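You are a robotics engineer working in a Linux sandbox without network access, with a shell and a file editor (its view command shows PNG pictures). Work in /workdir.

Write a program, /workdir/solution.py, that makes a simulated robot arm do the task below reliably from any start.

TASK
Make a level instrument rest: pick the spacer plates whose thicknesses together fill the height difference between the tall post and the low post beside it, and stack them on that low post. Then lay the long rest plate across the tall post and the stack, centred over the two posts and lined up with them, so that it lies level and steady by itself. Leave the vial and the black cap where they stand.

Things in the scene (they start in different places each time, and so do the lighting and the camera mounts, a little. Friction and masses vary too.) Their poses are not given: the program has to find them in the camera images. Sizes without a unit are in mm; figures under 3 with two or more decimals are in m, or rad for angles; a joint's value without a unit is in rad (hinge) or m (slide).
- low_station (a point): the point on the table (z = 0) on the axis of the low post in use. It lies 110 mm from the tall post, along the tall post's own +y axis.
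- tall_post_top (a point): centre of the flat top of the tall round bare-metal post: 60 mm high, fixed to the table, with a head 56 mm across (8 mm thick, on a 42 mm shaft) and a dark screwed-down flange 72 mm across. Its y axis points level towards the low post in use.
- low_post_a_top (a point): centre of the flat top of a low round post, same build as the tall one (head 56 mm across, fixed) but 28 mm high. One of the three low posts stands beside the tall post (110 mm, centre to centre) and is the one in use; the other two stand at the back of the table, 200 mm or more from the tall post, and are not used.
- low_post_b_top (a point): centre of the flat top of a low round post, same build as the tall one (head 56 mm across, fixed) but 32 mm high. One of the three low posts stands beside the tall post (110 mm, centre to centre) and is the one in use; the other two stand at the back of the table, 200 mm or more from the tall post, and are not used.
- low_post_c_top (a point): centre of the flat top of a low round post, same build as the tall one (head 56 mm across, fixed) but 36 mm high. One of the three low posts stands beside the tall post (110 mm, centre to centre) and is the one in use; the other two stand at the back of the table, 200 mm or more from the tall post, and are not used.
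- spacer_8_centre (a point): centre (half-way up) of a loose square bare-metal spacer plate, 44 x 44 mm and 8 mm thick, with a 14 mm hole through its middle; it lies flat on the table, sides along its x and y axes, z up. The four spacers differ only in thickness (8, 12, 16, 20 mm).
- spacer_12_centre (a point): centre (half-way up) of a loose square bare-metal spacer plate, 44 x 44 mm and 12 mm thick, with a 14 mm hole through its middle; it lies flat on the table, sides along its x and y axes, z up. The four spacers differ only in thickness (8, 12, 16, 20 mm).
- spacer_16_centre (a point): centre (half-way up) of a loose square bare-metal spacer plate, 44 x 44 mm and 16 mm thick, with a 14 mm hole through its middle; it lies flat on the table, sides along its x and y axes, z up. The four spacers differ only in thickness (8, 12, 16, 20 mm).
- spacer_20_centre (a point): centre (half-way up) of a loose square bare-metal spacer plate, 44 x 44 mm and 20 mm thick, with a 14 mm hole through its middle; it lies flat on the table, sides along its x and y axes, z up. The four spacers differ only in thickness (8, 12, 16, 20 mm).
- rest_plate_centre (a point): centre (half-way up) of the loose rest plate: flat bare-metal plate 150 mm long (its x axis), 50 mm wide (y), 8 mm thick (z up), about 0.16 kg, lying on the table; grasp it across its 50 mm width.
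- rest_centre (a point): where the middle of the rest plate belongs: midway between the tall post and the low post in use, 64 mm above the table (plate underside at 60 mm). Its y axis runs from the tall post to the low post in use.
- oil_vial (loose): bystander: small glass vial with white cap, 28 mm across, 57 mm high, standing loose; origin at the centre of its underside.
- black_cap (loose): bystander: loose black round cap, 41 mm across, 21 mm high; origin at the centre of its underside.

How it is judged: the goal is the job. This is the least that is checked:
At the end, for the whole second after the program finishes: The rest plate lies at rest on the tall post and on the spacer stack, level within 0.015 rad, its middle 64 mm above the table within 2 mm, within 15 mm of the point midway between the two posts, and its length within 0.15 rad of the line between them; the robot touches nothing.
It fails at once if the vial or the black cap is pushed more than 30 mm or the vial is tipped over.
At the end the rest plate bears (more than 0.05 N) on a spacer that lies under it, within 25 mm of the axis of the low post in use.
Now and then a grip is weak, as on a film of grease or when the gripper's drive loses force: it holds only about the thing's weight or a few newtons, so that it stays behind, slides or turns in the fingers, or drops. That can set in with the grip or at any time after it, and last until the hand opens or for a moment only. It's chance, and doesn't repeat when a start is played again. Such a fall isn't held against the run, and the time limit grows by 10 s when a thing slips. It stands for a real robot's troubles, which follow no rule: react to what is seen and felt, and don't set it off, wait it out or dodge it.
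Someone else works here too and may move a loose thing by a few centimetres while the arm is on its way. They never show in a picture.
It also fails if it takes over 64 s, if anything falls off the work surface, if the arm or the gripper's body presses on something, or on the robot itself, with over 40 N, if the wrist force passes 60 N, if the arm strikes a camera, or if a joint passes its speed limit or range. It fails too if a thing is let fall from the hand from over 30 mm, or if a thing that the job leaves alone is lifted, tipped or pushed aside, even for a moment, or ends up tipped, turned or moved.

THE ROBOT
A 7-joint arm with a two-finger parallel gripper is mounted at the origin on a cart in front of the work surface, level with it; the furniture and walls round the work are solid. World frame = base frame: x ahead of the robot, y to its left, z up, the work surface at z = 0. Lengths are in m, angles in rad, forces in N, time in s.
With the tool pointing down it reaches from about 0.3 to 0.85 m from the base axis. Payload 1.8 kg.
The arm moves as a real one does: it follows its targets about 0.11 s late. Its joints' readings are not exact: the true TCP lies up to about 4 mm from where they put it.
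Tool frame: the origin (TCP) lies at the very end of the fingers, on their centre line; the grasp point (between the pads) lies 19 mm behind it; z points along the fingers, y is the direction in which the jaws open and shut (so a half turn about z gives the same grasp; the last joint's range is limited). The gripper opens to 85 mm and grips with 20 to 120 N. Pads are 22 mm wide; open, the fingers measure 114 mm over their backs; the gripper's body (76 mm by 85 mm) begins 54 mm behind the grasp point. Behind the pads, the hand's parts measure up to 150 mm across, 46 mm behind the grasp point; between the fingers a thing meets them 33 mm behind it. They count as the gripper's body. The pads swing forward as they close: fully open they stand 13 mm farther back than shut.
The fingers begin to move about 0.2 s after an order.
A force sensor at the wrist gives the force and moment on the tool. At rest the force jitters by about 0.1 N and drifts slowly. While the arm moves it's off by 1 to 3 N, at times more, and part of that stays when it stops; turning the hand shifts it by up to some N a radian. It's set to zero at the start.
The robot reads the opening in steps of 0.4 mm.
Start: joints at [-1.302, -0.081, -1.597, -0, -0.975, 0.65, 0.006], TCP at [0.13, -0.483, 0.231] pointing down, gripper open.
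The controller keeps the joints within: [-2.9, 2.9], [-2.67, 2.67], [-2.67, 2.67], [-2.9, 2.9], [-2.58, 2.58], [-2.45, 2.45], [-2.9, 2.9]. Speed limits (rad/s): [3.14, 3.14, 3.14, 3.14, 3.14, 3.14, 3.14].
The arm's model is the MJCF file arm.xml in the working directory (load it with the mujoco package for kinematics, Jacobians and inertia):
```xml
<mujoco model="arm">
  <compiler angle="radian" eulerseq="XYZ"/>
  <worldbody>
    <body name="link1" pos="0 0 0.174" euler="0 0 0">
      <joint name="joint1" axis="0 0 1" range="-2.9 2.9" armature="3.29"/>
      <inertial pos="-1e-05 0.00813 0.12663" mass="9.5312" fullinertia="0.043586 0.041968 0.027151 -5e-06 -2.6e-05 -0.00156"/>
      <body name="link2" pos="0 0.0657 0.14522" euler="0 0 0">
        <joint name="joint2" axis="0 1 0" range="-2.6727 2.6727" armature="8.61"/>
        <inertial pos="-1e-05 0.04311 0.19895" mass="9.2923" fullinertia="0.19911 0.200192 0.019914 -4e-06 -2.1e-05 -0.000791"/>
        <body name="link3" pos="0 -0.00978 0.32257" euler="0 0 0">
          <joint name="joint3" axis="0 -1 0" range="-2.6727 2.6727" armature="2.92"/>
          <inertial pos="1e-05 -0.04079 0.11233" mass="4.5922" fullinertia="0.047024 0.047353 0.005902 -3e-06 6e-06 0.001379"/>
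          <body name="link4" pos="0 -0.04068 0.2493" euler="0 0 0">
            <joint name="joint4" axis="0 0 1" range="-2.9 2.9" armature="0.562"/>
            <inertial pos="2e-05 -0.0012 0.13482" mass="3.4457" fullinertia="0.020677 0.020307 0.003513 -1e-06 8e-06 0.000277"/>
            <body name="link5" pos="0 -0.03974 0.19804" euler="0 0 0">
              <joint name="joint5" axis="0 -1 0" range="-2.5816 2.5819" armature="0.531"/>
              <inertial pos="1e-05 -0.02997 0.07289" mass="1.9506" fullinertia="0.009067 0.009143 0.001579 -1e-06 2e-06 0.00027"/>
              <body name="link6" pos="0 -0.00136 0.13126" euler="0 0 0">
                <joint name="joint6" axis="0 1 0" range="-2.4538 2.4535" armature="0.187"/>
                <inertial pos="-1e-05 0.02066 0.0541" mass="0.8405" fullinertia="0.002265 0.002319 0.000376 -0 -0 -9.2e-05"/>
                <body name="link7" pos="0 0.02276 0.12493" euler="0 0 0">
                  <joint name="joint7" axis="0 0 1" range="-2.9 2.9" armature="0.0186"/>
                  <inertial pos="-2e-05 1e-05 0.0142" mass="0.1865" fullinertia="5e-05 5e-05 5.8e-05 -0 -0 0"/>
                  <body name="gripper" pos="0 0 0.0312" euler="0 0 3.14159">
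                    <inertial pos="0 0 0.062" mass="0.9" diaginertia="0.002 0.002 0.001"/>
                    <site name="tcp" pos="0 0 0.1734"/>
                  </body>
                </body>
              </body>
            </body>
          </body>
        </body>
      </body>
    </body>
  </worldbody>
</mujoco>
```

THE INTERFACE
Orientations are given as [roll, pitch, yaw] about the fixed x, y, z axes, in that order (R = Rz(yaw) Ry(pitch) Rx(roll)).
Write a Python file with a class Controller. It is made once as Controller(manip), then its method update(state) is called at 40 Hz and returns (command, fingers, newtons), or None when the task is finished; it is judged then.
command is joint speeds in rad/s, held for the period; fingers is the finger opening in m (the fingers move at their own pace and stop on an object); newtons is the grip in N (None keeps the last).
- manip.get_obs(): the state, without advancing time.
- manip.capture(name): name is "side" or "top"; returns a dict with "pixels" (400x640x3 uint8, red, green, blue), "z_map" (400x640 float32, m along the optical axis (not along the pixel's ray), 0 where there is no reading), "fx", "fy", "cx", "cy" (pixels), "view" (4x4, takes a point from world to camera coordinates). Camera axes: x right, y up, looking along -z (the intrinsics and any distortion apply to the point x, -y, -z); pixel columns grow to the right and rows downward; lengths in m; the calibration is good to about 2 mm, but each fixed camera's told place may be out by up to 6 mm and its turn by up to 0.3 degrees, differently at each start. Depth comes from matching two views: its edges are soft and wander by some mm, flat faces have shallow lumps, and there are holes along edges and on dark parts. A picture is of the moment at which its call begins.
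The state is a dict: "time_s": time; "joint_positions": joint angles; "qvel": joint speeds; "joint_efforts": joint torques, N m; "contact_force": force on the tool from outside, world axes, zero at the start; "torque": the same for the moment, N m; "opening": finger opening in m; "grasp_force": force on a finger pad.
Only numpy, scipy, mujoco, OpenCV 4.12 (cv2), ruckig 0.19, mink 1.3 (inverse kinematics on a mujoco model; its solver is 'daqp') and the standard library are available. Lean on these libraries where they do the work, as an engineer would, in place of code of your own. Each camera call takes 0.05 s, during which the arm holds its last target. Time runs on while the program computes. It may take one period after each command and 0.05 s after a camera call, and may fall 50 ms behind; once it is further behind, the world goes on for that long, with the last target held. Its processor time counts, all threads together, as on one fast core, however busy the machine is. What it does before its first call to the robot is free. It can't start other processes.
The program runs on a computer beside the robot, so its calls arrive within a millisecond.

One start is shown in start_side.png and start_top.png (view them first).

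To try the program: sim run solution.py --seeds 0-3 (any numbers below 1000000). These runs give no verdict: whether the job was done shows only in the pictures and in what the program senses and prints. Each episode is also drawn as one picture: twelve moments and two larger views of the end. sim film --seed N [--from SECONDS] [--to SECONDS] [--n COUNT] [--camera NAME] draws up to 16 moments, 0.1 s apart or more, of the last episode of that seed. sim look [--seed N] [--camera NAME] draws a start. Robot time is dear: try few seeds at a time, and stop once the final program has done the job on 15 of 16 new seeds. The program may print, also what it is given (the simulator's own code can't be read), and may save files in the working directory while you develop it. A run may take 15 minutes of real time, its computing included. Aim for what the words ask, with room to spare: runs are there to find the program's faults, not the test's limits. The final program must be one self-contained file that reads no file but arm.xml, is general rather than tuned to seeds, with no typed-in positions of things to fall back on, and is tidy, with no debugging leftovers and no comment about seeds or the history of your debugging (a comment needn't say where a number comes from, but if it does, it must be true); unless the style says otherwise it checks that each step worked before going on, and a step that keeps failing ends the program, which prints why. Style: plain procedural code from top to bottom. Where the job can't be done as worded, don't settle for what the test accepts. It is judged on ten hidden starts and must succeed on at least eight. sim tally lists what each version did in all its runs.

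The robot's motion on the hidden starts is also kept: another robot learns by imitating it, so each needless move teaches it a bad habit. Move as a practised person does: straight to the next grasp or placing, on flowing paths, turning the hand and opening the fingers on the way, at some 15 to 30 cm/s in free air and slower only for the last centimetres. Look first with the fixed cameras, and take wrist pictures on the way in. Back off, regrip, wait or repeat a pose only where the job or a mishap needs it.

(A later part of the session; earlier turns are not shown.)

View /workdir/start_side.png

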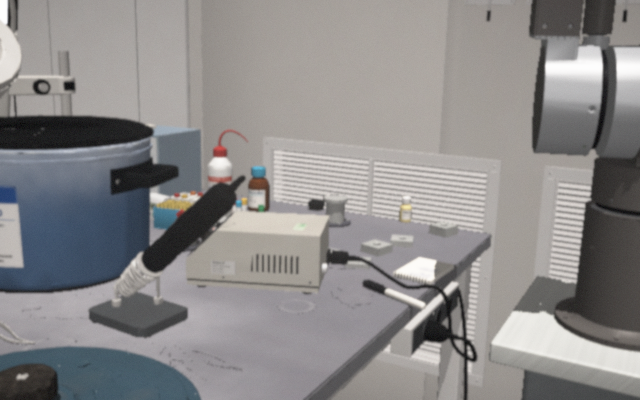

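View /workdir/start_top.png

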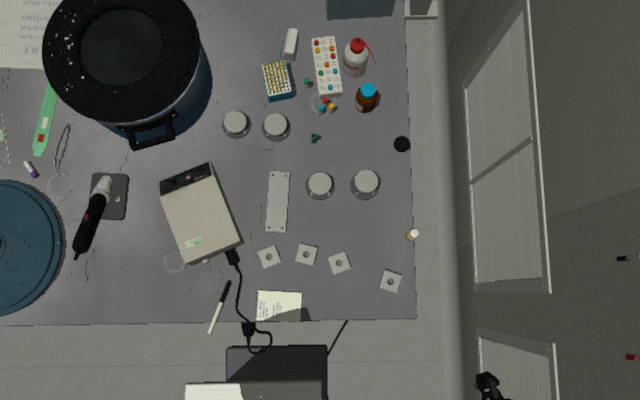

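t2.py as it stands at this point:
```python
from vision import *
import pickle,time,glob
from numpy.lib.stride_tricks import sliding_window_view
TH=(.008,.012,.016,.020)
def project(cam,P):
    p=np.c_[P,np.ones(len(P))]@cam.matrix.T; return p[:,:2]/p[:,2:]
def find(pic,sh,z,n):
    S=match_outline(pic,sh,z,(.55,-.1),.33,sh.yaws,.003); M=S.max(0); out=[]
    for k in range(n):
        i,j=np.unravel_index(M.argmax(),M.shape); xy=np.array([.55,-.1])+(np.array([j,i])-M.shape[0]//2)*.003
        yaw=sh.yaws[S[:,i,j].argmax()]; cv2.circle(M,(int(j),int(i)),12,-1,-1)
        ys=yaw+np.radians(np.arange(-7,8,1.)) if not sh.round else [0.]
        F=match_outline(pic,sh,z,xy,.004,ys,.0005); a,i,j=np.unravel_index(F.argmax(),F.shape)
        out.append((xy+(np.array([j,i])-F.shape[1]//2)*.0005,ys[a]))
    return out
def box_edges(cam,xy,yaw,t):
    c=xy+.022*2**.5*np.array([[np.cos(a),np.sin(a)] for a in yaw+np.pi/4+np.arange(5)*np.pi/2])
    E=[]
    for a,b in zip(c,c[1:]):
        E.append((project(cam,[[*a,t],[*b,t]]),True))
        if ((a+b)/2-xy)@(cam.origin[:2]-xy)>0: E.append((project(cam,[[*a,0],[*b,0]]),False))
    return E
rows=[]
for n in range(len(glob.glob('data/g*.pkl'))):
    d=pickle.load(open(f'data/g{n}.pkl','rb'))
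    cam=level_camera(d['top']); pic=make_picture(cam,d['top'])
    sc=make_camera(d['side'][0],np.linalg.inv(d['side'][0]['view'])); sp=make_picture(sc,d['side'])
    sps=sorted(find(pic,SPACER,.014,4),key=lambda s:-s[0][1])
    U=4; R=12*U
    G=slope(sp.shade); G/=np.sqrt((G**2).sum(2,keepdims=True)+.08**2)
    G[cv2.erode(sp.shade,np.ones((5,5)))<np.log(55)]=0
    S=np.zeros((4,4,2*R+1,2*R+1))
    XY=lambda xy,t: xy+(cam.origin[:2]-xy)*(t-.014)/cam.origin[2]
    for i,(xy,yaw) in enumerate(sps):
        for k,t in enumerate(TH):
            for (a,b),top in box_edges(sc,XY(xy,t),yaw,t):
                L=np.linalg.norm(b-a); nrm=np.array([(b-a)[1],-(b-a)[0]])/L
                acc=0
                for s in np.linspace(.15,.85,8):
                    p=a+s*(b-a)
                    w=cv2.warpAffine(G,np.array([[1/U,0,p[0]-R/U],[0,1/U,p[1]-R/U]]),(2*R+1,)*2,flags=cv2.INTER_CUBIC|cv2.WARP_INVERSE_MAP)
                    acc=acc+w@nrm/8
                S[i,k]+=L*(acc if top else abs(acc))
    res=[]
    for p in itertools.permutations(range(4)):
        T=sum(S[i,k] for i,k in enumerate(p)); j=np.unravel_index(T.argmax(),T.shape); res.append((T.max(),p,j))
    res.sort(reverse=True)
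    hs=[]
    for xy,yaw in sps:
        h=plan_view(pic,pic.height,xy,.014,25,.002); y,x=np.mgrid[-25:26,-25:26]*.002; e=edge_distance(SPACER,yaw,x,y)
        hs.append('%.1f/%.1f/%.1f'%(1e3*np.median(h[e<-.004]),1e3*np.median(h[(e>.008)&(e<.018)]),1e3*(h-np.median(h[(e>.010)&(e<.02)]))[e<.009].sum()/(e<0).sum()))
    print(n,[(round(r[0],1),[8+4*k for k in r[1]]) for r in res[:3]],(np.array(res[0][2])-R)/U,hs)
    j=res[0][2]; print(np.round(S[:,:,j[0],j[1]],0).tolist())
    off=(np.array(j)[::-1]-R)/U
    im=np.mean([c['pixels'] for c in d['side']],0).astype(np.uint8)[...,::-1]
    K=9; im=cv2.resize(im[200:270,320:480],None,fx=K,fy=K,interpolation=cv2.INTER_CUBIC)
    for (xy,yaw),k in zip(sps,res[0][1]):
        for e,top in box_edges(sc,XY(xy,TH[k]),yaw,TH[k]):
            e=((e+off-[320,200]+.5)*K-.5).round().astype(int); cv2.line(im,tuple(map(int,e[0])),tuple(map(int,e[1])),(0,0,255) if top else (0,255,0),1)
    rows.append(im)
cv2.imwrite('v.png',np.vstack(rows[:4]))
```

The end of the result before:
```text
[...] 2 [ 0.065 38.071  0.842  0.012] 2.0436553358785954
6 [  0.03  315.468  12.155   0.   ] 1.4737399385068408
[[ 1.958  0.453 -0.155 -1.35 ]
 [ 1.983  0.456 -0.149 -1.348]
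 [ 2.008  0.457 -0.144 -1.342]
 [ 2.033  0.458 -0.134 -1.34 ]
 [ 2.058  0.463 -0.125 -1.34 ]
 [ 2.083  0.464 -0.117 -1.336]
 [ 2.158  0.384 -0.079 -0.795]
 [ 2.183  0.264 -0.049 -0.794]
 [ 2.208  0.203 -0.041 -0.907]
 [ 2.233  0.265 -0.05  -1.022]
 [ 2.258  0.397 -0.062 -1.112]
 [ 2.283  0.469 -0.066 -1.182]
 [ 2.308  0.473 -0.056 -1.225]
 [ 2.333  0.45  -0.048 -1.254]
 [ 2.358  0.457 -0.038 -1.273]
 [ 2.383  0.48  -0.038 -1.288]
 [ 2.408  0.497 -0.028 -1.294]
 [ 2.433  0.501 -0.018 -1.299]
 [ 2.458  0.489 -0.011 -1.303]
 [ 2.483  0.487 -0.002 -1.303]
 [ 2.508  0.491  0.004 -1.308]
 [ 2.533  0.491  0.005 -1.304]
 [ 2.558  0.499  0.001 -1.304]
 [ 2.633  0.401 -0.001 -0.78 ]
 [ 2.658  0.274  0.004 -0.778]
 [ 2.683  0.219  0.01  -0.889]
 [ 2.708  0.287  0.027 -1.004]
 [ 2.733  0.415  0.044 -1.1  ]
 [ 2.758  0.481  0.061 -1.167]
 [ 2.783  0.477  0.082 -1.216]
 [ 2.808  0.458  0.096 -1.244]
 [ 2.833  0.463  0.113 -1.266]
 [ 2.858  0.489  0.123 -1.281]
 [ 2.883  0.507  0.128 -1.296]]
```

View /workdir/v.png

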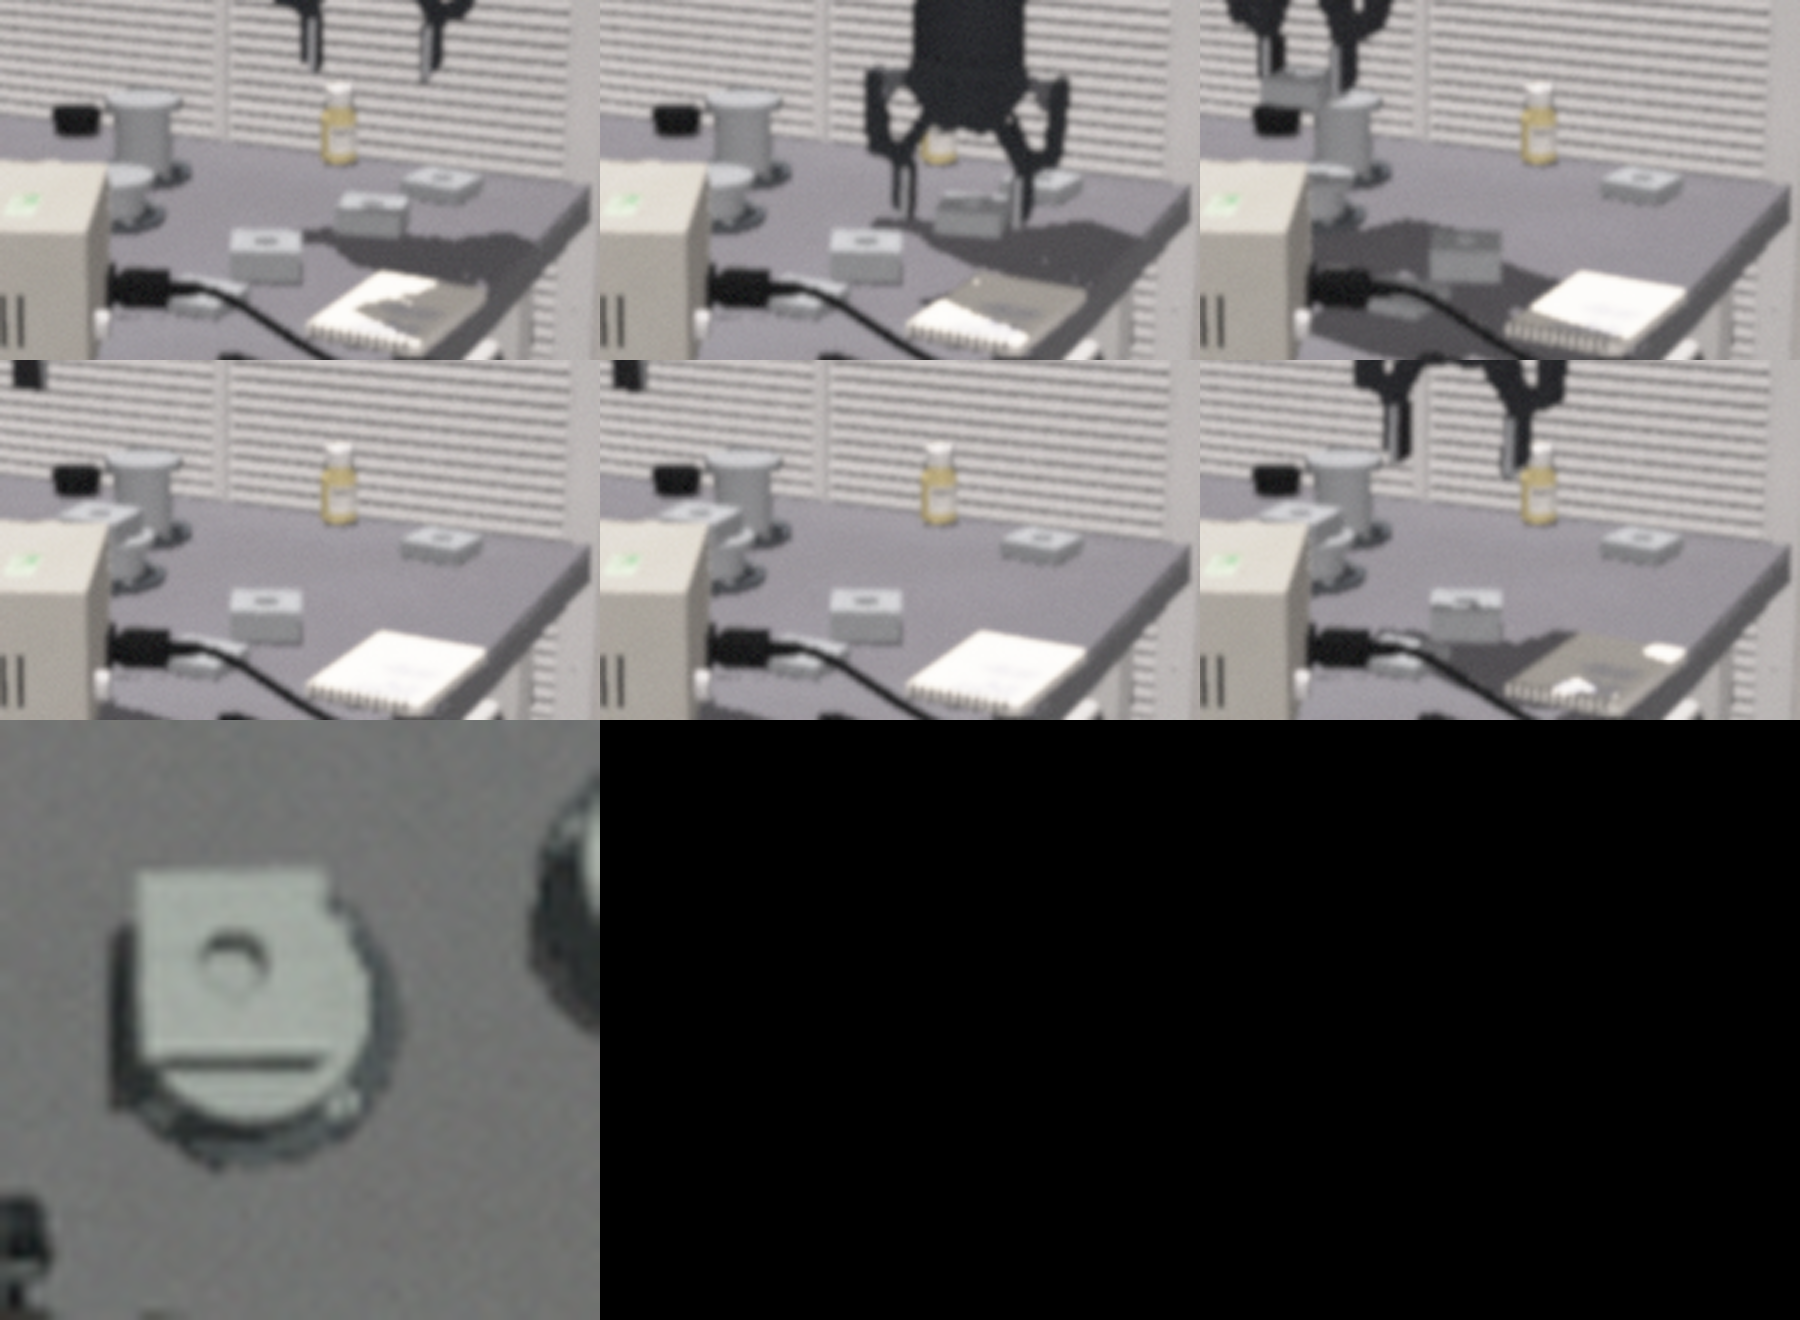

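```bash
cd /workdir; cat > solution.py <<'E'
"""Build a level instrument rest: stack two spacers on the low post, then lay the plate across.

Things are located in the frame of the top camera, levelled on the table. The small offset between
that frame and the arm's own is learnt during the job: in height by feeling the table, sideways by
looking at things that the fingers have centred.

Functions that take robot time are generators; they yield one command per control period.
A hand pose is (x, y, z, yaw), with the tool pointing down and the jaws closing along yaw.
"""
import itertools
from types import SimpleNamespace

import numpy as np
import cv2
import mink
import mujoco
import ruckig
from numpy.lib.stride_tricks import sliding_window_view
from scipy.optimize import linear_sum_assignment
from scipy.spatial.transform import Rotation

# The parts. Outlines are given by half sizes; the jaws close across the second one.
POST = SimpleNamespace(half=(0.028, 0.028), round=True, hole=0.0, yaws=np.zeros(1))
SPACER = SimpleNamespace(half=(0.022, 0.022), round=False, hole=0.007, yaws=np.radians(np.arange(0, 90, 10)))
PLATE = SimpleNamespace(half=(0.075, 0.025), round=False, hole=0.0, yaws=np.radians(np.arange(0, 180, 6)))
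TALL_HEIGHT = 0.060
LOW_HEIGHTS = (0.028, 0.032, 0.036)
POST_PITCH = 0.110
SPACER_THICKNESSES = (0.008, 0.012, 0.016, 0.020)
PLATE_THICKNESS = 0.008
SEAT_TOLERANCE = 0.010       # a part farther than this from its seat is set down again

# The arm.
PERIOD = 0.025
SPEED, ACCELERATION, JERK = 0.28, 1.1, 9.0
TURN_SPEED, TURN_ACCELERATION, TURN_JERK = 2.1, 7.0, 55.0
CREEP = 0.022                # speed at which a surface is met
SLOWING = 3.5                # descent speed per metre still to go
JOINT_SPEED, WRIST_RANGE = 2.8, 2.6
STIFFNESS = 10000.0          # of the hand against a surface, beyond what the joints show
TOUCH_FORCE, BUMP_FORCE = 3.0, 9.0

# The gripper. Boxes round fingers, linkage and body: half length (None: follows the opening),
# half width and height above the TCP.
GRIP = 30.0
FINGER_BACK = 0.015
TIP_CLEARANCE = 0.0015
HAND_BOXES = ((None, 0.012, 0.0), (0.075, 0.020, 0.040), (0.043, 0.040, 0.065))

TRIES = 4


class Mishap(Exception):
    """A step went wrong; look at the scene again and retry."""


class Slip(Mishap):
    """The part stayed where it was picked; grip it again."""


class Failure(Exception):
    """The job cannot go on."""


def wrap(angle, period):
    return (angle + period / 2) % period - period / 2


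def direction(yaw):
    return np.array([np.cos(yaw), np.sin(yaw)])


def distance(a, b):
    return float(np.hypot(a[0] - b[0], a[1] - b[1]))


# ---------------------------------------------------------------- pictures

def make_camera(frame, pose):
    """Pinhole camera at the given camera-to-world pose, with a ray per pixel for unit depth."""
    k = np.array([[frame["fx"], 0, -frame["cx"]], [0, -frame["fy"], -frame["cy"]], [0, 0, -1]])
    rows, cols = np.indices(frame["z_map"].shape)
    rays = np.dstack([cols, rows, np.ones_like(rows)]) @ (pose[:3, :3] @ np.linalg.inv(k)).T
    return SimpleNamespace(origin=pose[:3, 3], rays=rays.astype(np.float32), matrix=k @ np.linalg.inv(pose)[:3])


def project(camera, points):
    pixels = np.asarray(points) @ camera.matrix[:, :3].T + camera.matrix[:, 3]
    return pixels[..., :2] / pixels[..., 2:]


def mean_depth(frames):
    depths = np.array([frame["z_map"] for frame in frames])
    return depths.sum(0) / np.maximum((depths > 0).sum(0), 1).astype(np.float32)


def levelled_camera(frames):
    """The camera, its tilt and height corrected so that the table comes out at z = 0."""
    pose = np.linalg.inv(frames[0]["view"])
    told = make_camera(frames[0], pose)
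    points = (told.origin + told.rays[::3, ::3] * mean_depth(frames)[::3, ::3, None]).reshape(-1, 3)
    reach = np.hypot(points[:, 0], points[:, 1])
    points = points[(abs(points[:, 2]) < 0.02) & (reach > 0.3) & (reach < 1.0)]
    basis = np.c_[points[:, :2], np.ones(len(points))]
    on_table = np.ones(len(points), bool)
    for band in (0.008, 0.005, 0.004, 0.003, 0.003):
        plane = np.linalg.lstsq(basis[on_table], points[on_table, 2], rcond=None)[0]
        on_table = abs(basis @ plane - points[:, 2]) < band
    pose[:3, :3] = Rotation.from_rotvec([-plane[1], plane[0], 0]).as_matrix() @ pose[:3, :3]
    pose[2, 3] -= plane @ [pose[0, 3], pose[1, 3], 1]
    return make_camera(frames[0], pose)


def make_picture(camera, frames):
    """Log brightness and height of each pixel. Pixels without depth get the camera's own height."""
    grey = np.mean([cv2.cvtColor(frame["pixels"], cv2.COLOR_RGB2GRAY) for frame in frames], 0, np.float32)
    height = np.float32(camera.origin[2]) + camera.rays[..., 2] * mean_depth(frames)
    return SimpleNamespace(camera=camera, shade=np.log(grey + 10), height=cv2.medianBlur(height, 3))


def plan_view(picture, image, centre, z, cells, step):
    """Resample an image on a level grid at height z: columns along x, rows along y."""
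    corner = np.asarray(centre) - cells * step
    grid = np.array([[step, 0, corner[0]], [0, step, corner[1]], [0, 0, z], [0, 0, 1]])
    return cv2.warpPerspective(image, picture.camera.matrix @ grid, (2 * cells + 1,) * 2,
                               flags=cv2.INTER_LINEAR | cv2.WARP_INVERSE_MAP, borderMode=cv2.BORDER_REPLICATE)


def plan_grid(cells, step):
    y, x = np.mgrid[-cells:cells + 1, -cells:cells + 1].astype(np.float32) * step
    return x, y


def slope(image):
    return np.dstack([cv2.Sobel(image, cv2.CV_32F, dx, 1 - dx, scale=1 / 8) for dx in (1, 0)])


def saturate(edges, knee):
    return edges / np.sqrt((edges ** 2).sum(2, keepdims=True) + knee ** 2)


def edge_distance(shape, yaw, x, y):
    """Distance from the outline of a part centred on the origin; negative on the metal."""
    radius = np.hypot(x, y)
    if shape.round:
        return radius - shape.half[0]
    cos, sin = float(np.cos(yaw)), float(np.sin(yaw))
    outside = np.maximum(abs(x * cos + y * sin) - shape.half[0], abs(y * cos - x * sin) - shape.half[1])
    return np.maximum(outside, shape.hole - radius) if shape.hole else outside


# ---------------------------------------------------------------- finding parts from above

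def hidden_cells(picture, centre, z, cells, step):
    """Cells of a plan view that lie behind the arm, with a rim for the soft edges of the depth."""
    high = plan_view(picture, picture.height, centre, z, cells, step) > z + 0.07
    return cv2.dilate(high.astype(np.uint8), np.ones((2 * round(0.004 / step) + 1,) * 2)) > 0


def outline_scores(picture, shape, z, centre, reach, yaws, step):
    """Share of a bright part's outline that is seen, for each yaw and each cell round centre."""
    half, span = int(np.hypot(*shape.half) / step) + 3, round(reach / step)
    edges = saturate(slope(plan_view(picture, picture.shade, centre, z, half + span, step)) / step, 20.0)
    edges[hidden_cells(picture, centre, z, half + span, step)] = 0
    x, y = plan_grid(half, step)
    scores = []
    for yaw in yaws:
        template = slope(np.clip(0.5 - edge_distance(shape, yaw, x, y) / (1.5 * step), 0, 1))
        scores.append(cv2.matchTemplate(edges, template / np.linalg.norm(template, axis=2).sum(), cv2.TM_CCORR))
    return np.array(scores)


def best_cell(scores, centre, yaws, step):
    turn, row, col = np.unravel_index(scores.argmax(), scores.shape)
    xy = centre + (np.array([col, row]) - scores.shape[1] // 2) * step
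    return SimpleNamespace(xy=xy, yaw=float(yaws[turn]), score=float(scores.max()))


def refine(picture, shape, z, xy, yaw):
    yaws = [0.0] if shape.round else yaw + np.linspace(-1, 1, 9) * 0.6 * shape.yaws[1]
    return best_cell(outline_scores(picture, shape, z, xy, 0.004, yaws, 0.001), xy, yaws, 0.001)


def face_heights(picture, shape, z, xy, yaw):
    """Heights over a part's top face, away from its edges, and their places along the part."""
    cells = int(np.hypot(*shape.half) / 0.002)
    x, y = plan_grid(cells, 0.002)
    face = edge_distance(shape, yaw, x, y) < -(0.004 if shape.hole else 0.008)
    return plan_view(picture, picture.height, xy, z, cells, 0.002)[face], (x * np.cos(yaw) + y * np.sin(yaw))[face]


def face_height(picture, shape, z, xy, yaw):
    return float(np.median(face_heights(picture, shape, z, xy, yaw)[0]))


def visible_share(picture, shape, z, xy, yaw):
    cells = int(np.hypot(*shape.half) / 0.002)
    outline = abs(edge_distance(shape, yaw, *plan_grid(cells, 0.002))) < 0.0015
    return 1 - hidden_cells(picture, xy, z, cells, 0.002)[outline].mean()


def slide_on_ray(camera, xy, z_from, z_to):
    """Where a point seen at one height would lie if it were at another."""
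    return xy + (camera.origin[:2] - xy) * (z_to - z_from) / (camera.origin[2] - z_from)


def find_parts(picture, shape, z, centre, reach, count):
    """The best matches of an outline whose top is about at height z, each with its measured top."""
    step = 0.004 if shape is PLATE else 0.003
    scores = outline_scores(picture, shape, z, centre, reach, shape.yaws, step)
    x, y = plan_grid(scores.shape[1] // 2, step)
    found = []
    for _ in range(count):
        rough = best_cell(scores, centre, shape.yaws, step)
        scores[:, np.hypot(centre[0] + x - rough.xy[0], centre[1] + y - rough.xy[1]) < 0.03] = -1
        top = face_height(picture, shape, z, rough.xy, rough.yaw)
        if 0.003 < top < 0.1:
            part = refine(picture, shape, top, slide_on_ray(picture.camera, rough.xy, z, top), rough.yaw)
            part.top = face_height(picture, shape, top, part.xy, part.yaw)
            found.append(part)
    return found


# ---------------------------------------------------------------- spacers seen from the side

def side_edges(picture):
    """Brightness edges at half-pixel resolution, leaving out black things that stand in front."""
    edges = saturate(slope(picture.shade), 0.08)
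    edges[cv2.erode(picture.shade, np.ones((5, 5))) < np.median(picture.shade) - 1.1] = 0
    return edges


def box_scores(edges, camera, xy, yaw, base, thickness, span):
    """Length of a spacer's top and bottom edges that is seen, for image shifts in half pixels."""
    centre = project(camera, [*xy, base])
    cols, rows = 2 * (span[0] + 24), 2 * (span[1] + 24)
    crop = np.array([[0.5, 0, centre[0] - cols / 2], [0, 0.5, centre[1] - rows / 2]])
    fine = cv2.warpAffine(edges, crop, (2 * cols + 1, 2 * rows + 1), flags=cv2.INTER_CUBIC | cv2.WARP_INVERSE_MAP)
    windows = sliding_window_view(fine, (4 * span[1] + 1, 4 * span[0] + 1), axis=(0, 1))
    corners = [xy + np.hypot(*SPACER.half) * direction(yaw + np.pi / 4 + i * np.pi / 2) for i in range(5)]
    scores = 0
    for a, b in zip(corners, corners[1:]):
        facing = ((a + b) / 2 - xy) @ (camera.origin[:2] - xy) > 0
        for z in (base + thickness, base) if facing else (base + thickness,):
            start, end = project(camera, [[*a, z], [*b, z]]) - centre
            col, row = np.rint(2 * (np.linspace(start, end, 12)[2:-2] + 24)).astype(int).T
            along = windows[row, col].mean(0)
            match = along[0] * (end - start)[1] - along[1] * (end - start)[0]
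            scores = scores + (abs(match) if z == base else match)
    return scores


def identify_spacers(top, side, found):
    """Give each spacer its thickness, from its edges in the side view and its height from above.

    Also shifts the side camera's image so that it agrees with the top camera.
    """
    span = (12, 12)
    edges = side_edges(side)
    places = [[slide_on_ray(top.camera, s.xy, s.top, t) for t in SPACER_THICKNESSES] for s in found]
    evidence = [[box_scores(edges, side.camera, xy, s.yaw, 0.0, t, span) / 5
                 - 0.5 * ((s.top - 0.93 * t + 0.0004) / 0.0014) ** 2
                 for xy, t in zip(row, SPACER_THICKNESSES)] for s, row in zip(found, places)]
    totals = {order: sum(evidence[i][k] for i, k in enumerate(order)) for order in itertools.permutations(range(4))}
    order = max(totals, key=lambda order: totals[order].max())
    row, col = np.unravel_index(totals[order].argmax(), totals[order].shape)
    side.camera.matrix[:2] += np.outer([col / 2 - span[0], row / 2 - span[1]], side.camera.matrix[2])
    return [make_part(SPACER, SPACER_THICKNESSES[k], places[i][k], found[i].yaw) for i, k in enumerate(order)]


# ---------------------------------------------------------------- the scene

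def make_part(shape, thickness, xy, yaw):
    """A loose part. base is the height of its underside."""
    name = "rest plate" if shape is PLATE else f"{thickness * 1000:.0f} mm spacer"
    return SimpleNamespace(name=name, shape=shape, thickness=thickness, xy=xy, yaw=yaw, base=0.0, jaws=None, tries=0)


def find_posts(picture):
    """The tall post, the low post beside it, and that one's height, judged against the spare ones."""
    posts = [p for p in find_parts(picture, POST, 0.04, np.array([0.55, 0.0]), 0.45, 6) if p.score > 0.6]
    tall = [p for p in posts if abs(p.top - TALL_HEIGHT) < 0.008]
    lows = [p for p in posts if LOW_HEIGHTS[0] - 0.008 < p.top < LOW_HEIGHTS[-1] + 0.008][:3]
    if not tall or not lows:
        raise Failure("cannot find the posts")
    lows.sort(key=lambda p: distance(p.xy, tall[0].xy))
    if abs(distance(lows[0].xy, tall[0].xy) - POST_PITCH) > 0.008:
        raise Failure("no low post stands beside the tall post")
    heights = min(itertools.permutations(LOW_HEIGHTS), key=lambda hs: sum((p.top - h) ** 2 for p, h in zip(lows, hs)))
    return tall[0], lows[0], heights[0]


def fixed_obstacles(picture, scene):
    """Points on everything that stands up from the table, the loose parts excepted."""
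    camera, height = picture.camera, picture.height[::2, ::2]
    rays = camera.rays[::2, ::2]
    points = camera.origin + rays * ((height - camera.origin[2]) / rays[..., 2])[..., None]
    points = points[(height > 0.006) & (height < 0.4) & (points[..., 0] > 0.28)]
    points = points[np.hypot(*(points[:, :2] - scene.middle).T) < 0.45]
    for part in scene.spacers + [scene.plate]:
        beside = edge_distance(part.shape, part.yaw, *(points[:, :2] - part.xy).T) > 0.012
        points = points[beside | (points[:, 2] > part.thickness + 0.008)]
    return points


def survey(robot):
    """Find everything with the fixed cameras while the arm settles at its start."""
    frames = []
    for name in ["top"] * 6 + ["side"] * 2:
        yield np.zeros(7), robot.fingers, GRIP
        frames.append(robot.manip.capture(name))
    top = make_picture(levelled_camera(frames[:6]), frames[:6])
    side = make_picture(make_camera(frames[6], np.linalg.inv(frames[6]["view"])), frames[6:])
    tall, low, low_height = find_posts(top)
    middle = (tall.xy + low.xy) / 2
    yield np.zeros(7), robot.fingers, GRIP
    spacers = [s for s in find_parts(top, SPACER, 0.014, middle, 0.32, 4) if s.score > 0.6 and s.top < 0.026]
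    yield np.zeros(7), robot.fingers, GRIP
    plates = [p for p in find_parts(top, PLATE, PLATE_THICKNESS, middle, 0.28, 1) if p.score > 0.5]
    if len(spacers) < 4 or not plates:
        raise Failure("cannot find the four spacers and the rest plate")
    yield np.zeros(7), robot.fingers, GRIP
    scene = SimpleNamespace(
        top=top, side=side, low=low, tall=tall, low_height=low_height, middle=middle,
        line=np.arctan2(*(low.xy - tall.xy)[::-1]), spacers=identify_spacers(top, side, spacers),
        plate=make_part(PLATE, PLATE_THICKNESS, plates[0].xy, plates[0].yaw), built=[])
    scene.fixed = fixed_obstacles(top, scene)
    yield np.zeros(7), robot.fingers, GRIP
    return scene


def obstacles(scene, ignore=None):
    points = [scene.fixed]
    for part in scene.spacers + [scene.plate]:
        if part is not ignore:
            x, y = plan_grid(20, 0.004)
            on = edge_distance(part.shape, part.yaw, x, y) < 0.001
            points.append(np.c_[x[on], y[on], np.zeros(on.sum())] + [*part.xy, part.base + part.thickness])
    return np.vstack(points)


def headroom(points, a, b, radius):
    """Lowest TCP height at which the hand passes over everything between a and b."""
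    along = np.clip((points[:, :2] - a) @ (b - a) / max((b - a) @ (b - a), 1e-9), 0, 1)
    aside = np.hypot(*(points[:, :2] - a - along[:, None] * (b - a)).T)
    linkage, _, linkage_height = HAND_BOXES[1]
    return max(points[aside < radius, 2].max(initial=0.0),
               points[aside < linkage + 0.02, 2].max(initial=0.0) - linkage_height)


def hand_clearance(points, xy, z, yaw, opening):
    """Least sideways gap between the open hand and the obstacles."""
    along = abs((points[:, :2] - xy) @ direction(yaw))
    across = abs((points[:, :2] - xy) @ direction(yaw + np.pi / 2))
    gaps = [np.maximum(along - (length or opening / 2 + FINGER_BACK), across - width)[points[:, 2] > z + height + 0.003]
            for length, width, height in HAND_BOXES]
    return np.concatenate(gaps).min(initial=1.0)


def choose_grasp(scene, part, hand_yaw):
    """A grasp that is clear of the neighbours: by choice central, wide open and with little turning."""
    points = obstacles(scene, ignore=part)
    points = points[np.hypot(*(points[:, :2] - part.xy).T) < 0.13]
    width = 2 * part.shape.half[1]
    sides = [np.pi / 2] if part.shape is PLATE else [0.0, np.pi / 2]
    grasps = []
    for side, play, shift in itertools.product(sides, (0.026, 0.018), (0.0, -0.007, 0.007)):
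        yaw = reachable_yaw(part.yaw + side, np.pi, hand_yaw, part.xy)
        xy = part.xy + shift * direction(yaw + np.pi / 2)
        clearance = hand_clearance(points, xy, part.base, yaw, width + play)
        merit = min(clearance, 0.012) + 0.6 * play - 0.4 * abs(shift) - 0.002 * abs(yaw - hand_yaw)
        grasps.append(SimpleNamespace(xy=xy, yaw=yaw, opening=width + play, clearance=clearance, merit=merit))
    return max(grasps, key=lambda grasp: grasp.merit)


def stack_height(scene):
    return scene.low_height + sum(part.thickness for part in scene.built if part.shape is SPACER)


def next_part(scene, hand):
    """The part to fetch: the thicker of two spacers that fill the gap, then the other, then the plate."""
    gap = TALL_HEIGHT - stack_height(scene)
    if abs(gap) < 0.001:
        return scene.plate
    free = [s for s in scene.spacers if not any(s is part for part in scene.built)]
    sets = [spacers for count in (1, 2) for spacers in itertools.combinations(free, count)
            if abs(sum(s.thickness for s in spacers) - gap) < 0.001]
    if not sets:
        raise Failure(f"no spacers are left that fill the gap of {gap * 1000:.0f} mm")
    best = max(sets, key=lambda spacers: sum(choose_grasp(scene, s, hand[3]).merit + 0.02 * s.tries
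                                             - 0.01 * distance(s.xy, scene.low.xy) for s in spacers))
    return max(best, key=lambda s: s.thickness)


# ---------------------------------------------------------------- moving the arm

def make_robot(manip):
    model = mujoco.MjModel.from_xml_path("arm.xml")
    return SimpleNamespace(
        manip=manip, state=None, target=mink.Configuration(model), actual=mink.Configuration(model),
        task=mink.FrameTask("tcp", "site", position_cost=1.0, orientation_cost=0.3),
        posture=mink.PostureTask(model, cost=0.002, gain=0.01),
        flat=make_axes([SPEED, SPEED, TURN_SPEED], [ACCELERATION, ACCELERATION, TURN_ACCELERATION],
                       [JERK, JERK, TURN_JERK]),
        lift=make_axes([SPEED], [ACCELERATION], [JERK]),
        fingers=0.085, home=None, rest_force=np.zeros(3), offset=np.zeros(2), table_z=None)


def make_axes(speed, acceleration, jerk):
    axes = ruckig.InputParameter(len(speed))
    axes.max_velocity, axes.max_acceleration, axes.max_jerk = speed, acceleration, jerk
    axes.synchronization = ruckig.Synchronization.Phase
    return axes


def set_at_rest(axes, position):
    axes.current_position = axes.target_position = list(position)
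    axes.current_velocity = axes.current_acceleration = [0.0] * len(position)


def advance(axes):
    """Move the axes on by one period towards their target; returns the time still needed."""
    count = axes.degrees_of_freedom
    trajectory = ruckig.Trajectory(count)
    ruckig.Ruckig(count).calculate(axes, trajectory)
    axes.current_position, axes.current_velocity, axes.current_acceleration = trajectory.at_time(PERIOD)
    return max(trajectory.duration - PERIOD, 0.0)


def measured_pose(robot):
    robot.actual.update(robot.state["joint_positions"])
    tcp = robot.actual.get_transform_frame_to_world("tcp", "site").as_matrix()
    return np.r_[tcp[:3, 3], np.arctan2(tcp[1, 1], tcp[0, 1])]


def commanded_pose(robot):
    x, y, yaw = robot.flat.current_position
    return np.array([x, y, robot.lift.current_position[0], yaw])


def take_over(robot):
    """Start the path from where the arm stands."""
    joints = robot.state["joint_positions"]
    robot.target.update(joints)
    robot.posture.set_target(joints)
    robot.home = measured_pose(robot)
    set_at_rest(robot.flat, [*robot.home[:2], joints[0] - joints[6] - np.pi / 2])
    set_at_rest(robot.lift, robot.home[2:3])


def reachable_yaw(yaw, period, near, xy):
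    """The yaw, give or take whole periods, nearest to the present one within the last joint's range."""
    neutral = np.arctan2(xy[1], xy[0]) - np.pi / 2
    choices = near + wrap(yaw - near, period) + period * np.arange(-2, 3)
    return float(min(choices[abs(choices - neutral) < WRIST_RANGE], key=lambda choice: abs(choice - near)))


def tip_setback(opening):
    """How far the fingertips stand behind the TCP; the pads swing on links 57.5 mm long."""
    return 0.0572 - np.sqrt(0.0575 ** 2 - (opening / 2 - 0.0055) ** 2)


def felt_force(robot):
    """Outside force on the hand, less the sensor's slowly changing bias."""
    return robot.state["contact_force"] - robot.rest_force


def step(robot):
    """One control period along the path; returns the times that the level and upright moves still need."""
    times = advance(robot.flat), advance(robot.lift)
    pose = commanded_pose(robot)
    turn = mink.SO3.from_rpy_radians(np.pi, 0.0, pose[3] + np.pi / 2)
    robot.task.set_target(mink.SE3.from_rotation_and_translation(turn, pose[:3]))
    speeds = mink.solve_ik(robot.target, [robot.task, robot.posture], PERIOD, "daqp", damping=1e-8)
    speeds /= max(1.0, abs(speeds).max() / JOINT_SPEED)
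    robot.target.integrate_inplace(speeds, PERIOD)
    robot.rest_force += 0.1 * felt_force(robot)
    yield speeds, robot.fingers, GRIP
    return times


def wait_until(robot, condition, seconds):
    for _ in range(round(seconds / PERIOD)):
        if condition():
            return True
        yield from step(robot)
    return condition()


def brake(robot):
    """Let the hand come to rest about where its speed carries it."""
    for axes in (robot.flat, robot.lift):
        axes.target_position = list(np.add(axes.current_position, np.multiply(axes.current_velocity, 0.15)))


def stop_pressing(robot):
    """Take the target back to where the lagging hand is; returns the height at which it met the surface."""
    z = measured_pose(robot)[2]
    set_at_rest(robot.lift, [z])
    return z + felt_force(robot)[2] / STIFFNESS


def plan_route(robot, points, goal, radius, slow_z, end_speed=CREEP):
    """An arch to the goal pose that clears the obstacles; the descent slows towards slow_z."""
    start = commanded_pose(robot)
    here, there = start[:2] - robot.offset, goal[:2] - robot.offset
    route = SimpleNamespace(goal=goal, slow_z=slow_z, end_speed=end_speed, time_left=np.inf, arrived=False,
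                            leave=-np.inf, entry=start[2], cruise=start[2], underway=False)
    if distance(here, there) > 0.004 or abs(goal[3] - start[3]) > 0.1:
        route.leave = headroom(points, here, here, radius + 0.01) - 0.015
        route.entry = max(headroom(points, there, there, radius + 0.01), goal[2])
        route.cruise = max(headroom(points, here, there, radius) + 0.02, route.leave + 0.02, route.entry)
        route.leave = max(route.leave, min(start[2] + 0.006, route.cruise - 0.005))
        if start[2] > route.cruise - 0.015:
            route.leave = -np.inf
    return route


def follow(robot, route):
    """One period on a route: the rise, the level move and the descent overlap."""
    x, y, z, _ = commanded_pose(robot)
    if not route.underway and z >= route.leave:
        route.underway = True
        way = np.abs(route.goal[:2] - [x, y]) + 1e-6
        robot.flat.max_velocity = [SPEED * way.max() / np.hypot(*way)] * 2 + [TURN_SPEED]
        robot.flat.target_position = list(route.goal[[0, 1, 3]])
    drop = max(z - route.entry, 0.0)
    descending = route.time_left < 0.12 + min(0.15, 15 * drop) + drop / SPEED
    target = route.goal[2] if descending else route.cruise
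    speed = SPEED
    if target < z:
        speed = np.clip(min(SLOWING * (z - route.slow_z), (drop + 0.03) / (route.time_left + 0.01)),
                        route.end_speed, SPEED)
    robot.lift.target_position, robot.lift.max_velocity = [target], [speed]
    flat_time, lift_time = yield from step(robot)
    if route.underway:
        route.time_left = flat_time
    route.arrived = descending and max(flat_time, lift_time) == 0


def look(robot, scene, count):
    return make_picture(scene.top.camera, [robot.manip.capture("top") for _ in range(count)])


# ---------------------------------------------------------------- looking again

def spacer_has_moved(robot, scene, spacer):
    """Last look at a spacer, from the side because the arm hides it from above; follows it if it has moved."""
    return False


def plate_has_moved(robot, scene, plate):
    """Last look at what shows of the plate beside the arm; follows it if it has moved."""
    return False


def learn_offset(robot, part):
    """The jaws centred this part, so where it is seen tells the camera's offset along their direction."""
    centre, yaw = part.jaws
    robot.offset += direction(yaw) * ((centre - part.xy - robot.offset) @ direction(yaw))


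def check_stack(robot, scene, picture):
    pass


def take_stock(robot, scene):
    raise Failure("stock")
    yield


# ---------------------------------------------------------------- the job

def reach_for(robot, scene, part):
    """Bring the open fingers down round a part; the first time, on until they feel the table."""
    feeling = robot.table_z is None
    looked = False
    route = None
    while not (route and route.arrived):
        if route is None:
            grasp = choose_grasp(scene, part, commanded_pose(robot)[3])
            robot.fingers = grasp.opening
            if feeling:
                z = part.base - tip_setback(grasp.opening)
                goal, slow_z, end_speed = z - 0.007, z, CREEP
            else:
                goal = grip_height(robot, part)
                slow_z, end_speed = goal, 2 * CREEP
            route = plan_route(robot, obstacles(scene), np.r_[grasp.xy + robot.offset, goal, grasp.yaw],
                               0.055, slow_z, end_speed)
        yield from follow(robot, route)
        z = commanded_pose(robot)[2]
        if not looked and route.time_left < 0.15:
            looked = True
            robot.manip.capture("top" if part.shape is PLATE else "side")
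        if feeling and z < slow_z + 0.005 and felt_force(robot)[2] > TOUCH_FORCE:
            robot.table_z = stop_pressing(robot) + tip_setback(robot.state["opening"]) - part.base
            robot.lift.target_position, robot.lift.max_velocity = [grip_height(robot, part)], [SPEED]
            yield from wait_until(robot, lambda: False, 0.1)
            return
        if np.linalg.norm(felt_force(robot)) > BUMP_FORCE:
            stop_pressing(robot)
            brake(robot)
            raise Mishap(f"the fingers met something on the way to the {part.name}")
    if feeling:
        raise Failure("the fingers did not find the table")


def grip_height(robot, part):
    return robot.table_z + part.base + TIP_CLEARANCE - tip_setback(2 * part.shape.half[1])


def close_on(robot, scene, part):
    """Grip the part, checking the stack meanwhile."""
    width = 2 * part.shape.half[1]
    robot.fingers = width - 0.012
    yield from step(robot)
    if scene.built:
        check_stack(robot, scene, look(robot, scene, 4))
    state = lambda: robot.state
    yield from wait_until(robot, lambda: state()["grasp_force"] > 0.7 * GRIP, 0.7)
    yield from step(robot)
    if abs(state()["opening"] - width) > 0.003:
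        raise Mishap(f"the fingers did not close squarely on the {part.name}")
    if state()["grasp_force"] < 0.5 * GRIP:
        raise Slip(f"the grip on the {part.name} is weak")
    if part.shape is PLATE:
        look(robot, scene, 1)


def set_down(robot, scene, part):
    """Carry the part to its seat, lower it until it bears, and let go."""
    width = 2 * part.shape.half[1]
    picked = commanded_pose(robot)
    underside = measured_pose(robot)[2] - part.base
    in_hand = (part.xy + robot.offset - picked[:2]) @ direction(picked[3] + np.pi / 2)
    seat, seat_z = (scene.middle if part.shape is PLATE else scene.low.xy), stack_height(scene)
    yaw = reachable_yaw(scene.line + np.pi / 2, np.pi if part.shape is PLATE else np.pi / 2, picked[3], seat)
    xy = seat + robot.offset - in_hand * direction(yaw + np.pi / 2)
    contact = underside + seat_z
    route = plan_route(robot, obstacles(scene, ignore=part), np.r_[xy, contact - 0.007, yaw],
                       0.085 if part.shape is PLATE else 0.055, contact)
    while not route.arrived:
        yield from follow(robot, route)
        hand = commanded_pose(robot)
        if robot.state["opening"] < width - 0.004:
            brake(robot)
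            raise Mishap(f"the {part.name} fell from the fingers")
        gentle = route.time_left == 0 and hand[2] < contact + 0.006
        if felt_force(robot)[2] > (TOUCH_FORCE if gentle else BUMP_FORCE):
            break
    felt_z = stop_pressing(robot) - underside
    print(f"{part.name} set down at {felt_z * 1000:.1f} mm")
    part.xy, part.yaw, part.base, part.jaws = seat, scene.line, seat_z, (xy, yaw)
    robot.fingers = width + 0.026
    yield from wait_until(robot, lambda: robot.state["opening"] > width + 0.002, 1.0)
    scene.built.append(part)


def stand_back(robot, scene, point, way):
    """Move the hand towards its start until the top camera sees the given point."""
    hand = commanded_pose(robot)
    xy = point + way * (robot.home[:2] - point) / distance(robot.home, point)
    points = obstacles(scene)
    z = max(headroom(points, hand[:2], xy, 0.06) + 0.025, 0.1)
    route = plan_route(robot, points, np.r_[xy, z, reachable_yaw(hand[3], np.pi, hand[3], xy)], 0.06, 0.0)
    while not route.arrived:
        yield from follow(robot, route)


def do_job(robot):
    try:
        scene = yield from survey(robot)
        take_over(robot)
        while len(scene.built) < 3:
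            part = next_part(scene, commanded_pose(robot))
            yield from reach_for(robot, scene, part)
            yield from close_on(robot, scene, part)
            yield from set_down(robot, scene, part)
        yield from stand_back(robot, scene, scene.middle, 0.2)
        look(robot, scene, 4)
    except (Failure, Mishap) as failure:
        print(f"Stopped: {failure}.")


class Controller:
    def __init__(self, manip):
        cv2.setNumThreads(1)
        self.robot = make_robot(manip)
        self.job = do_job(self.robot)

    def update(self, state):
        self.robot.state = state
        return next(self.job, None)
E
cat > rec_tail.py <<'E'


import pickle as _p, os as _os, time as _t
_Base = Controller
class _M:
    def __init__(s, m, pics): s.m = m; s.pics = pics
    def get_obs(s): return s.m.get_obs()
    def capture(s, n):
        o = s.m.get_obs(); f = s.m.capture(n); s.pics.append((n, o, f)); return f
class Controller(_Base):
    def __init__(s, m):
        s.pics = []; s.log = []; super().__init__(_M(m, s.pics)); s.scene=None
    def update(s, st):
        r = super().update(st); rb = s.robot
        if s.job.gi_frame is not None: s.scene = s.job.gi_frame.f_locals.get('scene')
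        if r is not None:
            s.log.append(dict(st, v=r[0], f=r[1], p=commanded_pose(rb), m=measured_pose(rb), cmd=rb.target.q.copy(), felt=felt_force(rb), off=rb.offset.copy(), tz=rb.table_z))
        else:
            _os.makedirs('rec', exist_ok=True)
            n = 'rec/%d.pkl' % int(abs(s.pics[0][2]['view'][0, 3]) * 1e7)
            _p.dump((s.log, s.pics), open(n, 'wb')); print('REC', n, 'offset', (rb.offset*1e3).round(1), 'table_z', rb.table_z)
        return r
E
cat > go.sh <<'E'
cat solution.py rec_tail.py > recorded.py; sim run recorded.py --seeds $1
E
cat > t3.py <<'E'
import pickle,time,glob,numpy as np
import solution as S
class M:
    def __init__(s,d): s.d={k:list(d[k]) for k in('top','side')}
    def capture(s,n): return s.d[n].pop(0)
def scene_of(d):
    r=S.make_robot(M(d)); g=S.survey(r)
    try:
        while 1: next(g)
    except StopIteration as e: return r,e.value
if __name__=='__main__':
  for f in sorted(glob.glob('data/g*.pkl')):
    d=pickle.load(open(f,'rb')); t=time.time(); r,sc=scene_of(d); print(f,'%.2f'%(time.time()-t),sc.low_height,sc.low.top,len(sc.fixed))
    for s in sorted(sc.spacers,key=lambda s:-s.xy[1])+[sc.plate]:
        g=S.choose_grasp(sc,s,-np.pi); print('  ',s.name,s.xy.round(3),'%.2f'%s.yaw,'grasp %.2f open %.3f clear %.3f shift %.3f'%(g.yaw,g.opening,g.clearance,S.distance(g.xy,s.xy)))
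E
python t3.py
```

```text
data/g0.pkl 0.24 0.032 0.03188768029212952 7840
   16 mm spacer [ 0.452 -0.044] -0.03 grasp -3.17 open 0.070 clear 0.026 shift 0.000
   20 mm spacer [ 0.423 -0.113] 1.47 grasp -3.24 open 0.070 clear 0.021 shift 0.000
   12 mm spacer [ 0.406 -0.237] 1.42 grasp -3.29 open 0.070 clear 0.049 shift 0.000
   8 mm spacer [ 0.429 -0.328] 0.15 grasp -2.99 open 0.070 clear 0.028 shift 0.000
   rest plate [ 0.605 -0.036] 0.07 grasp -1.50 open 0.076 clear 0.016 shift 0.000
data/g1.pkl 0.23 0.032 0.03221791237592697 5701
   8 mm spacer [ 0.439 -0.037] -0.08 grasp -3.22 open 0.070 clear 0.024 shift 0.000
   20 mm spacer [ 0.426 -0.109] 0.38 grasp -2.77 open 0.070 clear 0.017 shift 0.000
   16 mm spacer [ 0.398 -0.226] 0.17 grasp -2.97 open 0.070 clear 0.051 shift 0.000
   12 mm spacer [ 0.379 -0.32 ] 1.40 grasp -3.32 open 0.070 clear 0.028 shift 0.000
   rest plate [ 0.597 -0.04 ] 0.21 grasp -1.36 open 0.076 clear 0.021 shift 0.000
data/g2.pkl 0.25 0.028 0.0287734754383564 9173
   20 mm spacer [ 0.464 -0.028] 0.15 grasp -2.99 open 0.070 clear 0.013 shift 0.007
   12 mm spacer [ 0.44  -0.119] 0.15 grasp -2.99 open 0.070 clear 0.024 shift 0.000
   8 mm spacer [ 0.414 -0.234] 1.40 grasp -3.32 open 0.070 clear 0.038 shift 0.000
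   16 mm spacer [ 0.375 -0.308] 0.40 grasp -2.74 open 0.070 clear 0.016 shift 0.000
   rest plate [ 0.61  -0.049] -0.02 grasp -1.59 open 0.076 clear 0.025 shift 0.000
data/g3.pkl 0.24 0.036 0.03578861802816391 8012
   20 mm spacer [ 0.44  -0.029] 1.25 grasp -3.46 open 0.070 clear 0.017 shift 0.000
   8 mm spacer [ 0.448 -0.117] 0.15 grasp -2.99 open 0.070 clear 0.037 shift 0.000
   12 mm spacer [ 0.412 -0.23 ] 0.00 grasp -3.14 open 0.070 clear 0.047 shift 0.000
   16 mm spacer [ 0.391 -0.317] 0.35 grasp -2.79 open 0.070 clear 0.037 shift 0.000
   rest plate [ 0.607 -0.041] -0.05 grasp -1.62 open 0.076 clear 0.020 shift 0.000
```

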